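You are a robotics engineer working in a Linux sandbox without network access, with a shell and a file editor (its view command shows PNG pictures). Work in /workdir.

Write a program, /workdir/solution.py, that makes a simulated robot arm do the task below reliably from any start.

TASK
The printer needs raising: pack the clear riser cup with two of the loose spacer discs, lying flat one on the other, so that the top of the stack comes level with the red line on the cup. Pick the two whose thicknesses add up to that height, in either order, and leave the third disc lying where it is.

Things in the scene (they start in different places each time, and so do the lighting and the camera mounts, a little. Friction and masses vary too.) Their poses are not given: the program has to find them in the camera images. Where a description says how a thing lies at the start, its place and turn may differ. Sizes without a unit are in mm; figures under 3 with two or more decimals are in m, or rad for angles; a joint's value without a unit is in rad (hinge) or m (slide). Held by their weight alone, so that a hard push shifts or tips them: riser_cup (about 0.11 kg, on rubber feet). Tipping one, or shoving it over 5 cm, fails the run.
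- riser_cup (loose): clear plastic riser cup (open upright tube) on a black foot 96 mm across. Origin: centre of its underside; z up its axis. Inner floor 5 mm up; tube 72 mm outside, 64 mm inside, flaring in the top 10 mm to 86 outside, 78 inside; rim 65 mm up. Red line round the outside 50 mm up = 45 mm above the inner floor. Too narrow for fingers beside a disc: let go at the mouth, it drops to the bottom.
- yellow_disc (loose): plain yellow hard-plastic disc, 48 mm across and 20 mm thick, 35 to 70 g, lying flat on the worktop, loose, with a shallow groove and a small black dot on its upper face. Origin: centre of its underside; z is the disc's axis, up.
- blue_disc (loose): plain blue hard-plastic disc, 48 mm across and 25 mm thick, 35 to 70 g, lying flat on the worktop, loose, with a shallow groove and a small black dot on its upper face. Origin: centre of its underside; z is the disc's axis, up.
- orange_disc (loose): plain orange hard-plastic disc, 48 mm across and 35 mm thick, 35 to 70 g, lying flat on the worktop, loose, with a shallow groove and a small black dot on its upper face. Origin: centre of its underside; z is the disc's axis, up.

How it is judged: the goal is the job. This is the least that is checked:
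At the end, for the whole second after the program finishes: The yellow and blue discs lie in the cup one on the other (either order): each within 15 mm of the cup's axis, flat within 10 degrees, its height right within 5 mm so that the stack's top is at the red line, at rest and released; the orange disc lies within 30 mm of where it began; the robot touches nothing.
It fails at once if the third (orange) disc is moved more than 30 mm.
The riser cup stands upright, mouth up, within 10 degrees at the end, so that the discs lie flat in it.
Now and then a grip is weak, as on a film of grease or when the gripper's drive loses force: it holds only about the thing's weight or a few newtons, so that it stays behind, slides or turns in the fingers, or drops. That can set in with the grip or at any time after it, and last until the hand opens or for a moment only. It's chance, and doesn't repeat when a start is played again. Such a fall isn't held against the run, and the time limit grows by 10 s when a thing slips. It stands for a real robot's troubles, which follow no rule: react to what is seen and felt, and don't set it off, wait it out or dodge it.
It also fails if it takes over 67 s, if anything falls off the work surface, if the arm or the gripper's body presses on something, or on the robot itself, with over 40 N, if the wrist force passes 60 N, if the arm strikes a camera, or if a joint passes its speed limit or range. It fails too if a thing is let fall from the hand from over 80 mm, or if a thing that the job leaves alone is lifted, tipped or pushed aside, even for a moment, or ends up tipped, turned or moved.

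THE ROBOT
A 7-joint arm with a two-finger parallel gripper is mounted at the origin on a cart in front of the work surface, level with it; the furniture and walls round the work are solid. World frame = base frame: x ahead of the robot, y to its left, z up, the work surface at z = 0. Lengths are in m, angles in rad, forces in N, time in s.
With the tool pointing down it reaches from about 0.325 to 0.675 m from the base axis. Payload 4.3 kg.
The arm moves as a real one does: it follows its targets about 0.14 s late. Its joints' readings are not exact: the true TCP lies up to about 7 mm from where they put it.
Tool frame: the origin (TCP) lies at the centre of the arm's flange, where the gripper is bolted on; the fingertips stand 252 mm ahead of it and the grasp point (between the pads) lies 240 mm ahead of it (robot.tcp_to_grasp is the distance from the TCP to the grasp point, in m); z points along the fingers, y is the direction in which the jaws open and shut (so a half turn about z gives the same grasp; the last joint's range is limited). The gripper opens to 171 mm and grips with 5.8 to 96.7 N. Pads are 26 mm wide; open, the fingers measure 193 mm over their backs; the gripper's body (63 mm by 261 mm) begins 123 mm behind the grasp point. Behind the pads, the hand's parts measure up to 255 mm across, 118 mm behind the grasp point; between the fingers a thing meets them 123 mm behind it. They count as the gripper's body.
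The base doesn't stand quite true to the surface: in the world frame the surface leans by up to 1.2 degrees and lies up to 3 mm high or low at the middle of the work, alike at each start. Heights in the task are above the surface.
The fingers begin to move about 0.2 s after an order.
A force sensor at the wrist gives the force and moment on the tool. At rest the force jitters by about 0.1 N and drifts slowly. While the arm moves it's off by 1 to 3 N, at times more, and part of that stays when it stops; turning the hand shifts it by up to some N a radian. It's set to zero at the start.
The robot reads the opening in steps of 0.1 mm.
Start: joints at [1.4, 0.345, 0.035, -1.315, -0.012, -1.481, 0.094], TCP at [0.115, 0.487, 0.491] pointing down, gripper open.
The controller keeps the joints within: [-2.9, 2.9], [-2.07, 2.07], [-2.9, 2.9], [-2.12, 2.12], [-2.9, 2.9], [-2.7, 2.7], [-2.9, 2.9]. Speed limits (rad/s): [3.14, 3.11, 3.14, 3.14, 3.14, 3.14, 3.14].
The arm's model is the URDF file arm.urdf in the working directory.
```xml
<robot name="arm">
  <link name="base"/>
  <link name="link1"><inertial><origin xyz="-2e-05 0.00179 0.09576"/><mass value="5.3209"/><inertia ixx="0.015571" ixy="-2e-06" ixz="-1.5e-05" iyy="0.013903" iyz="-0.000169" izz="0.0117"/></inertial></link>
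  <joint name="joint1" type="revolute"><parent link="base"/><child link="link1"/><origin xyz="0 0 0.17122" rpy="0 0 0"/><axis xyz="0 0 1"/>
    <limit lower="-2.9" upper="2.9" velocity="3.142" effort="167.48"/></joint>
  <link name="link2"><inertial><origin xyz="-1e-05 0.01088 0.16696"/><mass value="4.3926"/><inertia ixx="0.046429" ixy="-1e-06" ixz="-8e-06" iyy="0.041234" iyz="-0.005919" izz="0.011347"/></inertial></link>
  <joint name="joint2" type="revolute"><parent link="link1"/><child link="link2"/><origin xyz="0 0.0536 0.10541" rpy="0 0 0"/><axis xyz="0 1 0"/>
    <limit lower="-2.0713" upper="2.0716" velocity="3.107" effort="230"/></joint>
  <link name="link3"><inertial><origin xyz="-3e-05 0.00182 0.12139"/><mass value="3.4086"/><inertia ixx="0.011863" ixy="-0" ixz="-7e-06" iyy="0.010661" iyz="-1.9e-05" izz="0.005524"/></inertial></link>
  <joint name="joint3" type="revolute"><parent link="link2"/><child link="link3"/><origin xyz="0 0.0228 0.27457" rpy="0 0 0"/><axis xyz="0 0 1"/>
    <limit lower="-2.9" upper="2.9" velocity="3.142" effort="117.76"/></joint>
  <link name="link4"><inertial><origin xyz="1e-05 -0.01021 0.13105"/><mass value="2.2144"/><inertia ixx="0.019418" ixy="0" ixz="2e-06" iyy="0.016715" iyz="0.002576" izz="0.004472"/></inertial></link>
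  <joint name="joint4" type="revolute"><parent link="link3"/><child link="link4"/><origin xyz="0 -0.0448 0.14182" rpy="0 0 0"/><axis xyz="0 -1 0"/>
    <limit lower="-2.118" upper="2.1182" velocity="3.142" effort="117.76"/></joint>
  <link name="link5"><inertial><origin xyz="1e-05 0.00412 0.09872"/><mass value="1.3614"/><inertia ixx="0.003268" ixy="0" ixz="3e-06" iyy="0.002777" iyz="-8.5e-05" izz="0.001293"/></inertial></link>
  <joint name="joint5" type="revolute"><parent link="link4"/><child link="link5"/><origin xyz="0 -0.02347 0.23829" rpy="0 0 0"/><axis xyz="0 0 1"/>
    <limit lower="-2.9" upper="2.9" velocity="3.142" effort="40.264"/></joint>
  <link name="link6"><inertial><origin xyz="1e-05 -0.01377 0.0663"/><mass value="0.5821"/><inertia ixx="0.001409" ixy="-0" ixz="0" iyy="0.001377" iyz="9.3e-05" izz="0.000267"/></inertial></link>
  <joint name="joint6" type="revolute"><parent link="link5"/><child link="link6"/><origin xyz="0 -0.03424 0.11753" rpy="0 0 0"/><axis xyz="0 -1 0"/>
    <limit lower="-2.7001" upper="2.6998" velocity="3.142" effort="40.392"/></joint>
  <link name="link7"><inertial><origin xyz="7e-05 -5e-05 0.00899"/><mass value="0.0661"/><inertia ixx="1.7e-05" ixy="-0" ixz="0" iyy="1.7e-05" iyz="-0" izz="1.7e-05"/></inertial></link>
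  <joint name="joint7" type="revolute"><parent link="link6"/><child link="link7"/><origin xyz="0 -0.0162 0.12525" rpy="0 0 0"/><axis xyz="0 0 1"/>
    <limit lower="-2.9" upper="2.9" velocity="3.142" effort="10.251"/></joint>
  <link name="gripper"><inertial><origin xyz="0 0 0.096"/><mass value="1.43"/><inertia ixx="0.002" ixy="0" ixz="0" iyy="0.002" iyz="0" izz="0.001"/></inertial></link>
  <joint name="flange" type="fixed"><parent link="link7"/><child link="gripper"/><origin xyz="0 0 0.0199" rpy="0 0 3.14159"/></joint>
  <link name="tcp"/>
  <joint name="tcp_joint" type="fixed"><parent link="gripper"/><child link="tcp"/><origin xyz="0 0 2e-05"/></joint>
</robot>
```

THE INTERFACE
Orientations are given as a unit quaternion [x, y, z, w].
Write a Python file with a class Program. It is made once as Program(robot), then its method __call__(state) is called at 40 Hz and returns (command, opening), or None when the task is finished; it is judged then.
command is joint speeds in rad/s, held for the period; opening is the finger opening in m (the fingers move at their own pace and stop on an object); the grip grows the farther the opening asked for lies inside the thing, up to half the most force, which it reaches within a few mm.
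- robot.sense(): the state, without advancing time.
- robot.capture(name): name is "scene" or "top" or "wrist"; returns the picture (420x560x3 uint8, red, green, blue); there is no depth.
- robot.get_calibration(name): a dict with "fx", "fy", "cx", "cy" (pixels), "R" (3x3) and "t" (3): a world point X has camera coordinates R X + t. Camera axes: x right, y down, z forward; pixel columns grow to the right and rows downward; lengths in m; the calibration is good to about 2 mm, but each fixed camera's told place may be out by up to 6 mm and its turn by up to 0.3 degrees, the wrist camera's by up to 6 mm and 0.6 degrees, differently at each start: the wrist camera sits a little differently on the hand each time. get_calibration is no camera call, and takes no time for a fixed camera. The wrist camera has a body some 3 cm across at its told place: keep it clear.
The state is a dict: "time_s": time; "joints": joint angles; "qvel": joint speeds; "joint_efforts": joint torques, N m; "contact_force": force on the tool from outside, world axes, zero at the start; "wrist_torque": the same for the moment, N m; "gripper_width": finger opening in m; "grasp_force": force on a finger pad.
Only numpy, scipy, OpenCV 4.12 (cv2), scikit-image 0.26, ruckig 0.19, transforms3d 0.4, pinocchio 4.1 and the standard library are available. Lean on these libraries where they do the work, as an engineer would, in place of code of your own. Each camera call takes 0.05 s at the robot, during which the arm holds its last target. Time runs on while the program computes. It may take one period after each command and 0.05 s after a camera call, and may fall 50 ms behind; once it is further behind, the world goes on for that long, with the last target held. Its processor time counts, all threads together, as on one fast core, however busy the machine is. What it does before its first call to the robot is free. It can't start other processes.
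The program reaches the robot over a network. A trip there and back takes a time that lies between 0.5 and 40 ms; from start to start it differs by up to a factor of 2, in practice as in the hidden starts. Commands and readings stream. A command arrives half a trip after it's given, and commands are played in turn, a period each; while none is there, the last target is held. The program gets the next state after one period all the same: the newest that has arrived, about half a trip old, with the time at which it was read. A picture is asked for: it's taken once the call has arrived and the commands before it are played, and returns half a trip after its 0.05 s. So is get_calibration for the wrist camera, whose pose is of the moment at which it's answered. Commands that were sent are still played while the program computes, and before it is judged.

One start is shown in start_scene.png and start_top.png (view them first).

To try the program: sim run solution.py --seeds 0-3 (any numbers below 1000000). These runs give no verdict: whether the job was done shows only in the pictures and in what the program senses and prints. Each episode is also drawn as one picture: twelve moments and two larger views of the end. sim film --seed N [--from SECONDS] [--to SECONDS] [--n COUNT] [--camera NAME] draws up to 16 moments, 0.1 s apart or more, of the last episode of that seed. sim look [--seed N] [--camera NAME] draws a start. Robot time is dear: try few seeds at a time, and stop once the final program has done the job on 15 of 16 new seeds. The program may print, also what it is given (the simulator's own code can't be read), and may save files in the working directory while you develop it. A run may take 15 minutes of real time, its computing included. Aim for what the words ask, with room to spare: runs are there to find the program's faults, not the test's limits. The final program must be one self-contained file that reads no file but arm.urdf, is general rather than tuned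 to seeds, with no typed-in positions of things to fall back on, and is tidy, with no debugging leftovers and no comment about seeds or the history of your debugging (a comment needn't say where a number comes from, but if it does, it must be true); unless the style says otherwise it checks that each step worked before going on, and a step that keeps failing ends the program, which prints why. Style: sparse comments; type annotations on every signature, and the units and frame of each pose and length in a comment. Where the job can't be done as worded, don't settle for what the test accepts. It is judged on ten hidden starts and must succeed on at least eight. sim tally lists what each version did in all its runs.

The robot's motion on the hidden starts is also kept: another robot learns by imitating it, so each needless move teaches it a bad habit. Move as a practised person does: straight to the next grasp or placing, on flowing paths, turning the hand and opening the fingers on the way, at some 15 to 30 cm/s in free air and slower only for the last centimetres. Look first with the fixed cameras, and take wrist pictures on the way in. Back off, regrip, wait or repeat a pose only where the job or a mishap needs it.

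View /workdir/start_scene.png

View /workdir/start_top.png

```bash
cd /workdir; ls -la; cat arm.urdf | head -50; sim --help; sim run --help; sim look --help; sim film --help; nproc
```

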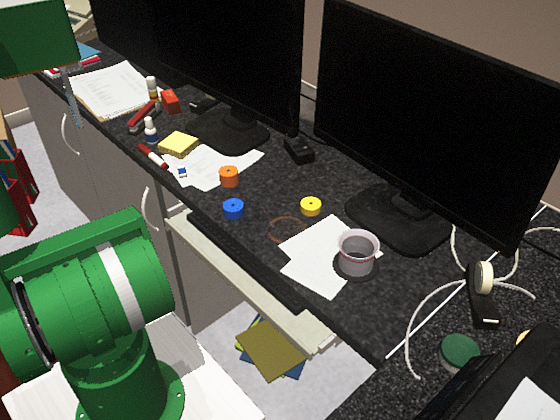

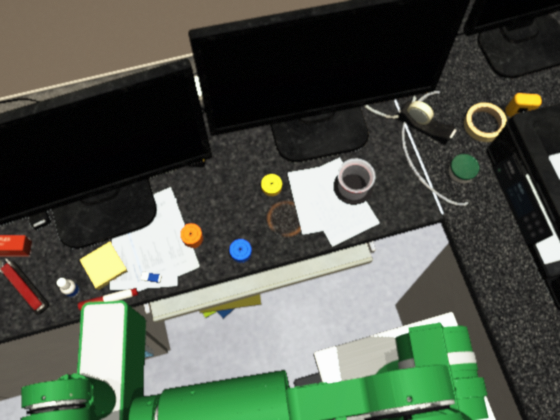

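```text
total 780
drwxr-xr-x  3 agent agent   4096 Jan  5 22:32 .
drwxr-xr-x 23 root  root    4096 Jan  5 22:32 ..
-rw-r--r--  1 agent agent   3474 Jan  1  1970 arm.urdf
drwxr-xr-x  2 agent agent   4096 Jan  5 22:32 pics
-rw-r--r--  1 agent agent 456670 Jan  1  1970 start_scene.png
-rw-r--r--  1 agent agent 319849 Jan  1  1970 start_top.png
<robot name="arm">
  <link name="base"/>
  <link name="link1"><inertial><origin xyz="-2e-05 0.00179 0.09576"/><mass value="5.3209"/><inertia ixx="0.015571" ixy="-2e-06" ixz="-1.5e-05" iyy="0.013903" iyz="-0.000169" izz="0.0117"/></inertial></link>
  <joint name="joint1" type="revolute"><parent link="base"/><child link="link1"/><origin xyz="0 0 0.17122" rpy="0 0 0"/><axis xyz="0 0 1"/>
    <limit lower="-2.9" upper="2.9" velocity="3.142" effort="167.48"/></joint>
  <link name="link2"><inertial><origin xyz="-1e-05 0.01088 0.16696"/><mass value="4.3926"/><inertia ixx="0.046429" ixy="-1e-06" ixz="-8e-06" iyy="0.041234" iyz="-0.005919" izz="0.011347"/></inertial></link>
  <joint name="joint2" type="revolute"><parent link="link1"/><child link="link2"/><origin xyz="0 0.0536 0.10541" rpy="0 0 0"/><axis xyz="0 1 0"/>
    <limit lower="-2.0713" upper="2.0716" velocity="3.107" effort="230"/></joint>
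  <link name="link3"><inertial><origin xyz="-3e-05 0.00182 0.12139"/><mass value="3.4086"/><inertia ixx="0.011863" ixy="-0" ixz="-7e-06" iyy="0.010661" iyz="-1.9e-05" izz="0.005524"/></inertial></link>
  <joint name="joint3" type="revolute"><parent link="link2"/><child link="link3"/><origin xyz="0 0.0228 0.27457" rpy="0 0 0"/><axis xyz="0 0 1"/>
    <limit lower="-2.9" upper="2.9" velocity="3.142" effort="117.76"/></joint>
  <link name="link4"><inertial><origin xyz="1e-05 -0.01021 0.13105"/><mass value="2.2144"/><inertia ixx="0.019418" ixy="0" ixz="2e-06" iyy="0.016715" iyz="0.002576" izz="0.004472"/></inertial></link>
  <joint name="joint4" type="revolute"><parent link="link3"/><child link="link4"/><origin xyz="0 -0.0448 0.14182" rpy="0 0 0"/><axis xyz="0 -1 0"/>
    <limit lower="-2.118" upper="2.1182" velocity="3.142" effort="117.76"/></joint>
  <link name="link5"><inertial><origin xyz="1e-05 0.00412 0.09872"/><mass value="1.3614"/><inertia ixx="0.003268" ixy="0" ixz="3e-06" iyy="0.002777" iyz="-8.5e-05" izz="0.001293"/></inertial></link>
  <joint name="joint5" type="revolute"><parent link="link4"/><child link="link5"/><origin xyz="0 -0.02347 0.23829" rpy="0 0 0"/><axis xyz="0 0 1"/>
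    <limit lower="-2.9" upper="2.9" velocity="3.142" effort="40.264"/></joint>
  <link name="link6"><inertial><origin xyz="1e-05 -0.01377 0.0663"/><mass value="0.5821"/><inertia ixx="0.001409" ixy="-0" ixz="0" iyy="0.001377" iyz="9.3e-05" izz="0.000267"/></inertial></link>
  <joint name="joint6" type="revolute"><parent link="link5"/><child link="link6"/><origin xyz="0 -0.03424 0.11753" rpy="0 0 0"/><axis xyz="0 -1 0"/>
    <limit lower="-2.7001" upper="2.6998" velocity="3.142" effort="40.392"/></joint>
  <link name="link7"><inertial><origin xyz="7e-05 -5e-05 0.00899"/><mass value="0.0661"/><inertia ixx="1.7e-05" ixy="-0" ixz="0" iyy="1.7e-05" iyz="-0" izz="1.7e-05"/></inertial></link>
  <joint name="joint7" type="revolute"><parent link="link6"/><child link="link7"/><origin xyz="0 -0.0162 0.12525" rpy="0 0 0"/><axis xyz="0 0 1"/>
    <limit lower="-2.9" upper="2.9" velocity="3.142" effort="10.251"/></joint>
  <link name="gripper"><inertial><origin xyz="0 0 0.096"/><mass value="1.43"/><inertia ixx="0.002" ixy="0" ixz="0" iyy="0.002" iyz="0" izz="0.001"/></inertial></link>
  <joint name="flange" type="fixed"><parent link="link7"/><child link="gripper"/><origin xyz="0 0 0.0199" rpy="0 0 3.14159"/></joint>
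  <link name="tcp"/>
  <joint name="tcp_joint" type="fixed"><parent link="gripper"/><child link="tcp"/><origin xyz="0 0 2e-05"/></joint>
</robot>usage: sim [-h] {run,look,film,tally} ...

positional arguments:
  {run,look,film,tally}

options:
  -h, --help            show this help message and exit
usage: sim run [-h] [--seeds SEEDS] [--film] program

positional arguments:
  program

options:
  -h, --help     show this help message and exit
  --seeds SEEDS
  --film
usage: sim look [-h] [--seed SEED] [--camera CAMERA]

options:
  -h, --help       show this help message and exit
  --seed SEED
  --camera CAMERA
usage: sim film [-h] [--seed SEED] [--from START] [--to STOP] [--n N]
                [--camera CAMERA]

options:
  -h, --help       show this help message and exit
  --seed SEED
  --from START
  --to STOP
  --n N
  --camera CAMERA
4
```

```bash
cd /workdir; for s in 1 2 3; do sim look --seed $s; done; sim look --seed 1 --camera wrist; sim look --seed 1 --camera top; ls pics
```

```text
picture: /workdir/pics/look_1.png
picture: /workdir/pics/look_2.png
picture: /workdir/pics/look_3.png
picture: /workdir/pics/look_4.png
picture: /workdir/pics/look_5.png
look_1.png
look_2.png
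look_3.png
look_4.png
look_5.png
```

View /workdir/pics/look_1.png

View /workdir/pics/look_2.png

View /workdir/pics/look_4.png

View /workdir/pics/look_5.png

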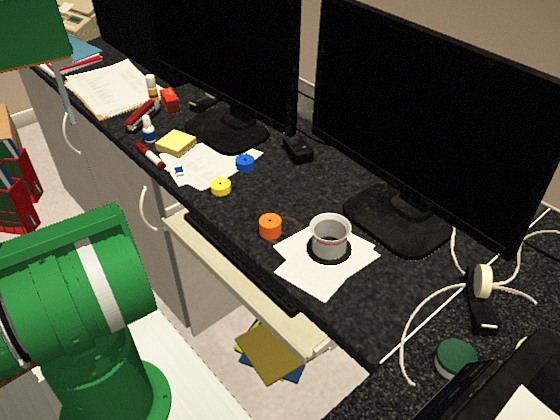

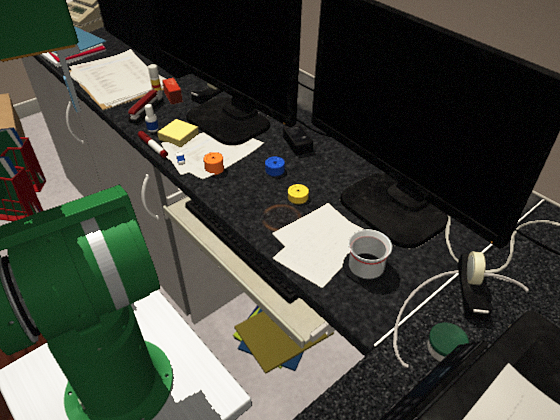

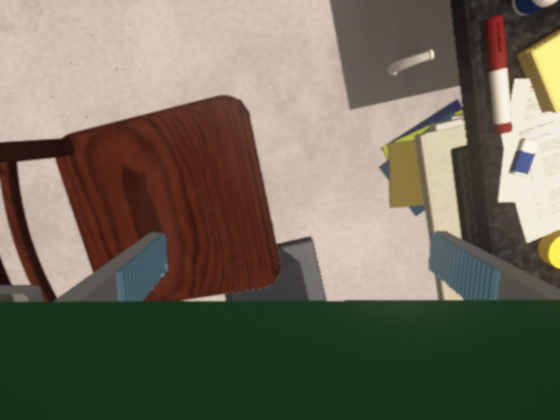

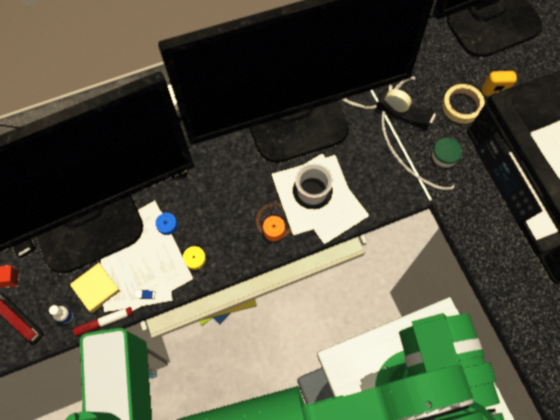

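```bash
cd /workdir; mkdir -p data; cat > grab.py <<'E'
import numpy as np, pickle, os, time
class Program:
    def __init__(s, robot):
        s.r=robot
    def __call__(s, st):
        d={'st':st}
        for n in ('top','scene','wrist'):
            d[n]=(s.r.capture(n), s.r.get_calibration(n))
            print(n, s.r.sense()['time_s'])
        k=hash(d['top'][1]['t'][0])%100000
        pickle.dump(d,open(f'/workdir/data/start_{k}.pkl','wb'))
        print(k, st, s.r.tcp_to_grasp)
        for n in ('top','scene','wrist'):
            c=d[n][1]; R=np.array(c['R']); print(n,c['fx'],c['fy'],c['cx'],c['cy'],-R.T@np.array(c['t']),R.round(3).tolist())
        return None
E
sim run grab.py --seeds 0-11; ls data pics
```

```text
seed 0: ran (1.47 s)
  peaks (forces smoothed over 0.04 s; joint_speed as a share of its limit): {'wrist_N': 0.02, 'joint_speed': 0.0}
  printed:
    top 0.05
    scene 0.1083
    wrist 0.1667
    84768 {'time_s': 0.0, 'joints': array([ 1.39977606,  0.34605765,  0.03460082, -1.31600849, -0.01156692,
           -1.48097046,  0.09435629]), 'qvel': array([-1.87219360e-03, -8.95603169e-04, -1.34426293e-03, -1.72194578e-05,
            1.01554924e-03,  1.92840270e-03,  8.10036047e-04]), 'joint_efforts': array([-2.79027150e-01, -3.87967460e+01, -1.52422902e+00,  1.42852949e+01,
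           -1.00654186e+00, -8.79521861e-02,  2.67119589e-02]), 'contact_force': array([0., 0., 0.]), 'wrist_torque': array([-0.00441726, -0.00285725, -0.00664426]), 'grasp_force': 0.0, 'gripper_width': 0.170792} 0.2405
    top 579.6775387630623 579.6775387630623 276.7041703575991 214.00670779605966 [0.03666428 0.28913946 1.2655077 ] [[-0.314, -0.949, -0.006], [-0.885, 0.295, -0.36], [0.344, -0.108, -0.933]]
    scene 494.8121790382741 494.8121790382741 289.84214839774154 207.84435126126172 [-0.05287744 -0.49330211  0.74577186] [[0.742, -0.67, -0.04], [-0.466, -0.472, -0.748], [0.482, 0.573, -0.663]]
    wrist 368.81528859211585 368.81528859211585 275.0257988324682 212.48091742074277 [0.1098504  0.55910692 0.46956868] [[0.973, -0.229, 0.0], [-0.224, -0.953, 0.202], [-0.046, -0.197, -0.979]]
seed 1: ran (1.46 s)
  peaks (forces smoothed over 0.04 s; joint_speed as a share of its limit): {'wrist_N': 0.02, 'joint_speed': 0.0}
  printed:
    top 0.05
    scene 0.1083
    wrist 0.1583
    97248 {'time_s': 0.0, 'joints': array([ 1.39981234,  0.34609089,  0.03455024, -1.3160446 , -0.01155667,
           -1.48087451,  0.09428459]), 'qvel': array([-0.00160599, -0.00021953,  0.00212891,  0.00155764,  0.00124406,
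            0.00054658,  0.00133158]), 'joint_efforts': array([-2.75165648e-01, -3.87680128e+01, -1.51041590e+00,  1.43194986e+01,
           -9.80946655e-01, -7.69166081e-02,  2.62620736e-02]), 'contact_force': array([0., 0., 0.]), 'wrist_torque': array([ 0.00655662, -0.01500124,  0.00443827]), 'grasp_force': 0.0, 'gripper_width': 0.170792} 0.2405
    top 579.6775387630623 579.6775387630623 276.7041703575991 214.00670779605966 [0.03640182 0.27850274 1.26089962] [[-0.376, -0.927, -0.017], [-0.869, 0.359, -0.34], [0.322, -0.113, -0.94]]
    scene 494.8121790382741 494.8121790382741 289.84214839774154 207.84435126126172 [-0.03668328 -0.47494938  0.74852096] [[0.746, -0.665, -0.017], [-0.447, -0.482, -0.753], [0.493, 0.57, -0.657]]
    wrist 368.81528859211585 368.81528859211585 275.0257988324682 212.48091742074277 [0.1098483  0.55910691 0.4695837 ] [[0.973, -0.229, 0.0], [-0.224, -0.953, 0.202], [-0.046, -0.197, -0.979]]
seed 2: ran (1.47 s)
  peaks (forces smoothed over 0.04 s; joint_speed as a share of its limit): {'wrist_N': 0.02, 'joint_speed': 0.0}
  printed:
    top 0.05
    scene 0.1083
    wrist 0.1667
    45696 {'time_s': 0.0, 'joints': array([ 1.39986116,  0.34609214,  0.03457357, -1.31601187, -0.01159613,
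           -1.48084541,  0.09430876]), 'qvel': array([ 0.00108306,  0.0005068 ,  0.00125435, -0.00134438,  0.00101933,
           -0.00038229,  0.00076886]), 'joint_efforts': array([-2.79545508e-01, -3.87943866e+01, -1.55336001e+00,  1.42849815e+01,
           -9.98670085e-01, -8.60021019e-02, -4.36758536e-03]), 'contact_force': array([0., 0., 0.]), 'wrist_torque': array([ 0.00165126,  0.00861474, -0.00469191]), 'grasp_force': 0.0, 'gripper_width': 0.170792} 0.2405
    top 579.6775387630623 579.6775387630623 276.7041703575991 214.00670779605966 [0.02291959 0.27063586 1.2897932 ] [[-0.34, -0.94, -0.021], [-0.878, 0.325, -0.351], [0.337, -0.101, -0.936]]
    scene 494.8121790382741 494.8121790382741 289.84214839774154 207.84435126126172 [-0.05746911 -0.49370412  0.75439926] [[0.751, -0.66, -0.012], [-0.446, -0.494, -0.747], [0.487, 0.566, -0.665]]
    wrist 368.81528859211585 368.81528859211585 275.0257988324682 212.48091742074277 [0.10984673 0.55908611 0.46960261] [[0.973, -0.229, 0.0], [-0.224, -0.953, 0.202], [-0.046, -0.197, -0.979]]
seed 3: ran (1.46 s)
  peaks (forces smoothed over 0.04 s; joint_speed as a share of its limit): {'wrist_N': 0.02, 'joint_speed': 0.0}
  printed:
    top 0.05
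    scene 0.1083
    wrist 0.1583
    5472 {'time_s': 0.0, 'joints': array([ 1.39982598,  0.34608561,  0.03453734, -1.316016  , -0.01150785,
           -1.48089362,  0.0943202 ]), 'qvel': array([ 0.00013281,  0.00086608, -0.00019586, -0.00092052,  0.00013737,
           -0.00194289,  0.00053146]), 'joint_efforts': array([-2.50373778e-01, -3.87821165e+01, -1.53835870e+00,  1.42587407e+01,
           -9.99417097e-01, -6.93246071e-02,  3.22588241e-02]), 'contact_force': array([0., 0., 0.]), 'wrist_torque': array([-0.00436371, -0.00606635, -0.00927651]), 'grasp_force': 0.0, 'gripper_width': 0.170792} 0.2405
    top 579.6775387630623 579.6775387630623 276.7041703575991 214.00670779605966 [0.03812606 0.27027079 1.28457578] [[-0.321, -0.947, -0.009], [-0.889, 0.304, -0.343], [0.328, -0.102, -0.939]]
    scene 494.8121790382741 494.8121790382741 289.84214839774154 207.84435126126172 [-0.04787959 -0.48207886  0.75871988] [[0.774, -0.633, 0.007], [-0.413, -0.513, -0.752], [0.48, 0.58, -0.659]]
    wrist 368.81528859211585 368.81528859211585 275.0257988324682 212.48091742074277 [0.10984934 0.55910019 0.46957724] [[0.973, -0.229, 0.0], [-0.224, -0.953, 0.202], [-0.046, -0.197, -0.979]]
seed 4: ran (1.46 s)
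  peaks (forces smoothed over 0.04 s; joint_speed as a share of its limit): {'wrist_N': 0.02, 'joint_speed': 0.0}
  printed:
    top 0.05
    scene 0.1083
    wrist 0.1583
    29408 {'time_s': 0.0, 'joints': array([ 1.39982089,  0.34609242,  0.03456332, -1.31598691, -0.0115491 ,
           -1.48089609,  0.09424148]), 'qvel': array([-0.00057809, -0.00095007, -0.00067235,  0.00041212,  0.00083556,
           -0.0011999 ,  0.00052674]), 'joint_efforts': array([-2.69234085e-01, -3.88176406e+01, -1.54885876e+00,  1.42902508e+01,
           -1.01248820e+00, -4.81753733e-02, -1.13282097e-02]), 'contact_force': array([0., 0., 0.]), 'wrist_torque': array([ 0.01723034, -0.01237555,  0.01850341]), 'grasp_force': 0.0, 'gripper_width': 0.170792} 0.2405
    top 579.6775387630623 579.6775387630623 276.7041703575991 214.00670779605966 [0.03856276 0.27675003 1.25745783] [[-0.359, -0.933, -0.018], [-0.867, 0.34, -0.363], [0.345, -0.115, -0.932]]
    scene 494.8121790382741 494.8121790382741 289.84214839774154 207.84435126126172 [-0.04129351 -0.47140556  0.77025946] [[0.746, -0.666, -0.011], [-0.46, -0.503, -0.732], [0.482, 0.552, -0.681]]
    wrist 368.81528859211585 368.81528859211585 275.0257988324682 212.48091742074277 [0.10984797 0.55911413 0.46958459] [[0.973, -0.229, 0.0], [-0.224, -0.953, 0.202], [-0.046, -0.197, -0.979]]
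seed 5: ran (1.46 s)
  peaks (forces smoothed over 0.04 s; joint_speed as a share of its limit): {'wrist_N': 0.02, 'joint_speed': 0.0}
  printed:
    top 0.05
    scene 0.1083
    wrist 0.1583
    39392 {'time_s': 0.0, 'joints': array([ 1.39982871,  0.34605396,  0.03455389, -1.31607131, -0.01154221,
           -1.48094167,  0.0942305 ]), 'qvel': array([-9.44652765e-04, -1.75535986e-03,  7.16976278e-04, -4.55979782e-05,
            9.39794426e-04, -3.13123232e-03, -5.28732141e-04]), 'joint_efforts': array([-2.57249522e-01, -3.88246194e+01, -1.52252428e+00,  1.42455150e+01,
           -1.01767319e+00, -9.31379560e-02,  3.84375606e-02]), 'contact_force': array([0., 0., 0.]), 'wrist_torque': array([-0.00145616,  0.00389768,  0.00624803]), 'grasp_force': 0.0, 'gripper_width': 0.170792} 0.2405
    top 579.6775387630623 579.6775387630623 276.7041703575991 214.00670779605966 [0.01323825 0.2765776  1.28768277] [[-0.332, -0.943, -0.014], [-0.876, 0.314, -0.366], [0.349, -0.109, -0.931]]
    scene 494.8121790382741 494.8121790382741 289.84214839774154 207.84435126126172 [-0.04596276 -0.46565894  0.74730776] [[0.732, -0.681, -0.025], [-0.453, -0.46, -0.763], [0.508, 0.57, -0.645]]
    wrist 368.81528859211585 368.81528859211585 275.0257988324682 212.48091742074277 [0.10984796 0.55908542 0.46959261] [[0.973, -0.229, 0.0], [-0.224, -0.953, 0.202], [-0.046, -0.197, -0.979]]
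seed 6: ran (1.46 s)
  peaks (forces smoothed over 0.04 s; joint_speed as a share of its limit): {'wrist_N': 0.02, 'joint_speed': 0.0}
  printed:
    top 0.05
    scene 0.1083
    wrist 0.1583
    20032 {'time_s': 0.0, 'joints': array([ 1.39977281,  0.346048  ,  0.03455258, -1.31603156, -0.01160819,
           -1.48085167,  0.09429326]), 'qvel': array([ 6.82577388e-05, -1.09258222e-03, -4.17530695e-04,  5.46772336e-04,
            5.07886020e-04, -1.31111869e-03,  6.99134273e-04]), 'joint_efforts': array([-2.44866901e-01, -3.87695017e+01, -1.52300278e+00,  1.42904493e+01,
           -1.03036967e+00, -7.12738248e-02,  6.20108421e-03]), 'contact_force': array([0., 0., 0.]), 'wrist_torque': array([0.00758038, 0.00275858, 0.00351583]), 'grasp_force': 0.0, 'gripper_width': 0.170792} 0.2405
    top 579.6775387630623 579.6775387630623 276.7041703575991 214.00670779605966 [0.02102473 0.25784501 1.28829268] [[-0.278, -0.961, 0.001], [-0.901, 0.261, -0.347], [0.333, -0.097, -0.938]]
    scene 494.8121790382741 494.8121790382741 289.84214839774154 207.84435126126172 [-0.03493463 -0.46573094  0.77129788] [[0.74, -0.672, -0.029], [-0.465, -0.479, -0.745], [0.487, 0.564, -0.667]]
    wrist 368.81528859211585 368.81528859211585 275.0257988324682 212.48091742074277 [0.10984869 0.5591062  0.46958086] [[0.973, -0.229, 0.0], [-0.224, -0.953, 0.202], [-0.046, -0.197, -0.979]]
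seed 7: ran (1.46 s)
  peaks (forces smoothed over 0.04 s; joint_speed as a share of its limit): {'wrist_N': 0.02, 'joint_speed': 0.0}
  printed:
    top 0.05
    scene 0.1083
    wrist 0.1583
    99904 {'time_s': 0.0, 'joints': array([ 1.3997861 ,  0.34609366,  0.03454485, -1.31608524, -0.01154881,
           -1.48092993,  0.09429135]), 'qvel': array([ 3.06551866e-05,  1.81306305e-05,  1.65731583e-03, -1.06052667e-03,
            8.08199481e-04, -1.23039432e-04, -1.54977249e-04]), 'joint_efforts': array([-2.20069387e-01, -3.88143104e+01, -1.57079060e+00,  1.43170389e+01,
           -1.01460083e+00, -1.18843350e-01,  2.88237914e-02]), 'contact_force': array([0., 0., 0.]), 'wrist_torque': array([-0.00925317,  0.00619671,  0.01678728]), 'grasp_force': 0.0, 'gripper_width': 0.170792} 0.2405
    top 579.6775387630623 579.6775387630623 276.7041703575991 214.00670779605966 [0.03769428 0.28746666 1.25771569] [[-0.416, -0.909, -0.017], [-0.847, 0.394, -0.356], [0.331, -0.134, -0.934]]
    scene 494.8121790382741 494.8121790382741 289.84214839774154 207.84435126126172 [-0.06683292 -0.48659878  0.74292349] [[0.723, -0.691, -0.027], [-0.458, -0.45, -0.767], [0.518, 0.566, -0.641]]
    wrist 368.81528859211585 368.81528859211585 275.0257988324682 212.48091742074277 [0.10984689 0.55911616 0.46959291] [[0.973, -0.229, 0.0], [-0.224, -0.953, 0.202], [-0.046, -0.197, -0.979]]
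seed 8: ran (1.46 s)
  peaks (forces smoothed over 0.04 s; joint_speed as a share of its limit): {'wrist_N': 0.02, 'joint_speed': 0.0}
  printed:
    top 0.05
    scene 0.1083
    wrist 0.1583
    34784 {'time_s': 0.0, 'joints': array([ 1.39981463,  0.34606871,  0.03448793, -1.31599145, -0.01152395,
           -1.48084032,  0.09432635]), 'qvel': array([ 2.09416602e-05, -1.19868160e-04,  1.96972099e-04,  4.23103764e-04,
            6.49813987e-04, -2.15855013e-03, -1.03194652e-03]), 'joint_efforts': array([-2.20859195e-01, -3.88208610e+01, -1.54376933e+00,  1.42555249e+01,
           -9.93109744e-01, -8.33602860e-02,  1.79904913e-03]), 'contact_force': array([0., 0., 0.]), 'wrist_torque': array([-0.00189538,  0.01019446, -0.01084206]), 'grasp_force': 0.0, 'gripper_width': 0.170792} 0.2405
    top 579.6775387630623 579.6775387630623 276.7041703575991 214.00670779605966 [0.01204095 0.28312692 1.27962587] [[-0.363, -0.932, -0.018], [-0.863, 0.343, -0.371], [0.352, -0.119, -0.928]]
    scene 494.8121790382741 494.8121790382741 289.84214839774154 207.84435126126172 [-0.06757616 -0.47408155  0.76628147] [[0.731, -0.683, 0.003], [-0.444, -0.479, -0.757], [0.518, 0.552, -0.653]]
    wrist 368.81528859211585 368.81528859211585 275.0257988324682 212.48091742074277 [0.10984678 0.55908519 0.4696025 ] [[0.973, -0.229, 0.0], [-0.224, -0.953, 0.202], [-0.046, -0.197, -0.979]]
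seed 9: ran (1.47 s)
  peaks (forces smoothed over 0.04 s; joint_speed as a share of its limit): {'wrist_N': 0.02, 'joint_speed': 0.0}
  printed:
    top 0.05
    scene 0.1083
    wrist 0.1667
    96320 {'time_s': 0.0, 'joints': array([ 1.39985828,  0.34603973,  0.03461031, -1.31594713, -0.01160638,
           -1.48086956,  0.09430689]), 'qvel': array([-0.00059634, -0.00025785,  0.00046926, -0.00088005,  0.00014115,
           -0.00062432,  0.00080809]), 'joint_efforts': array([-2.92580506e-01, -3.88199356e+01, -1.50053828e+00,  1.42919866e+01,
           -1.01967454e+00, -1.04927851e-01, -1.44127349e-02]), 'contact_force': array([0., 0., 0.]), 'wrist_torque': array([ 0.0036039 ,  0.01065369, -0.00061995]), 'grasp_force': 0.0, 'gripper_width': 0.170792} 0.2405
    top 579.6775387630623 579.6775387630623 276.7041703575991 214.00670779605966 [0.01081602 0.2718205  1.28489283] [[-0.261, -0.965, -0.004], [-0.898, 0.244, -0.365], [0.353, -0.091, -0.931]]
    scene 494.8121790382741 494.8121790382741 289.84214839774154 207.84435126126172 [-0.05633346 -0.46113526  0.74675598] [[0.734, -0.679, -0.018], [-0.46, -0.478, -0.748], [0.499, 0.558, -0.663]]
    wrist 368.81528859211585 368.81528859211585 275.0257988324682 212.48091742074277 [0.10984677 0.55909682 0.46960031] [[0.973, -0.229, 0.0], [-0.224, -0.953, 0.202], [-0.046, -0.197, -0.979]]
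seed 10: ran (1.46 s)
  peaks (forces smoothed over 0.04 s; joint_speed as a share of its limit): {'wrist_N': 0.02, 'joint_speed': 0.0}
  printed:
    top 0.05
    scene 0.1083
    wrist 0.1583
    20896 {'time_s': 0.0, 'joints': array([ 1.39981187,  0.34612864,  0.0345534 , -1.31598976, -0.01153871,
           -1.48092369,  0.09426828]), 'qvel': array([ 1.05552322e-03, -7.52625789e-04,  6.11498831e-04,  6.96078976e-05,
            1.72189991e-04, -1.63327549e-03, -2.58694113e-04]), 'joint_efforts': array([-2.45941832e-01, -3.87609698e+01, -1.53358043e+00,  1.42573519e+01,
           -9.85483619e-01, -7.42619517e-02, -1.44420078e-02]), 'contact_force': array([0., 0., 0.]), 'wrist_torque': array([ 0.01055257, -0.01073722,  0.00860208]), 'grasp_force': 0.0, 'gripper_width': 0.170792} 0.2405
    top 579.6775387630623 579.6775387630623 276.7041703575991 214.00670779605966 [0.0258814  0.27281077 1.29129024] [[-0.389, -0.921, -0.022], [-0.858, 0.37, -0.356], [0.336, -0.119, -0.934]]
    scene 494.8121790382741 494.8121790382741 289.84214839774154 207.84435126126172 [-0.06604984 -0.47213597  0.7450136 ] [[0.74, -0.672, 0.008], [-0.435, -0.488, -0.757], [0.512, 0.557, -0.653]]
    wrist 368.81528859211585 368.81528859211585 275.0257988324682 212.48091742074277 [0.10984903 0.55910521 0.46957841] [[0.973, -0.229, 0.0], [-0.224, -0.953, 0.202], [-0.046, -0.197, -0.979]]
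seed 11: ran (1.46 s)
  peaks (forces smoothed over 0.04 s; joint_speed as a share of its limit): {'wrist_N': 0.02, 'joint_speed': 0.0}
  printed:
    top 0.05
    scene 0.1083
    wrist 0.1583
    84288 {'time_s': 0.0, 'joints': array([ 1.39985619,  0.34607859,  0.03450234, -1.31610774, -0.01153782,
           -1.48084412,  0.09429427]), 'qvel': array([-1.67620316e-03, -1.66764560e-03, -1.07444276e-04, -4.26314687e-04,
            7.23350776e-05, -1.68837614e-03, -8.98184366e-04]), 'joint_efforts': array([-2.23524100e-01, -3.87840213e+01, -1.58960754e+00,  1.43039243e+01,
           -1.03765528e+00, -1.20133017e-01,  1.40303647e-02]), 'contact_force': array([0., 0., 0.]), 'wrist_torque': array([ 0.00209225, -0.01570345, -0.01071502]), 'grasp_force': 0.0, 'gripper_width': 0.170792} 0.2405
    top 579.6775387630623 579.6775387630623 276.7041703575991 214.00670779605966 [0.01391205 0.27543975 1.25898545] [[-0.284, -0.959, -0.004], [-0.889, 0.265, -0.373], [0.359, -0.103, -0.928]]
    scene 494.8121790382741 494.8121790382741 289.84214839774154 207.84435126126172 [-0.06539439 -0.46981388  0.76707766] [[0.758, -0.652, 0.001], [-0.434, -0.505, -0.746], [0.487, 0.566, -0.666]]
    wrist 368.81528859211585 368.81528859211585 275.0257988324682 212.48091742074277 [0.10984527 0.55909639 0.46961182] [[0.973, -0.229, 0.0], [-0.224, -0.953, 0.202], [-0.046, -0.197, -0.979]]
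12 run
data:
start_20032.pkl
start_20896.pkl
start_29408.pkl
start_34784.pkl
start_39392.pkl
start_45696.pkl
start_5472.pkl
start_84288.pkl
start_84768.pkl
start_96320.pkl
start_97248.pkl
start_99904.pkl

pics:
look_1.png
look_2.png
look_3.png
look_4.png
look_5.png
```

```bash
cd /workdir; i=0; for k in 84768 97248 45696 5472 29408 39392 20032 99904 34784 96320 20896 84288; do mv data/start_$k.pkl data/s$i.pkl; i=$((i+1)); done
cat > ortho.py <<'E'
import numpy as np, pickle, cv2
def ortho(img,c,z,x0=0.2,x1=0.85,y0=-0.45,y1=0.6,res=0.002):
    X,Y=np.meshgrid(np.arange(x1,x0,-res),np.arange(y1,y0,-res),indexing='ij')
    P=np.stack([X,Y,0*X+z],-1)@np.array(c['R']).T+c['t']
    return cv2.remap(img,(c['fx']*P[...,0]/P[...,2]+c['cx']).astype('f'),(c['fy']*P[...,1]/P[...,2]+c['cy']).astype('f'),cv2.INTER_CUBIC)
if __name__=='__main__':
    D=[pickle.load(open(f'data/s{i}.pkl','rb')) for i in range(12)]
    T=[ortho(*d['top'],0.0) for d in D]
    for t in T:
        for x in (0.3,0.4,0.5,0.6,0.7): 
            for y in np.arange(-.4,.6,.1): cv2.circle(t,(int((0.6-y)/.002),int((0.85-x)/.002)),2 if abs(y)<.01 else 1,(0,255,255),-1)
    cv2.imwrite('o.png',np.vstack([np.hstack(T[i:i+3]) for i in range(0,12,3)])[...,::-1])
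    d=D[0]
    cv2.imwrite('o2.png',cv2.resize(np.vstack([d['top'][0],d['scene'][0]]),None,fx=2.5,fy=2.5,interpolation=cv2.INTER_CUBIC)[...,::-1])
E
python ortho.py
```

View /workdir/o.png

View /workdir/o2.png

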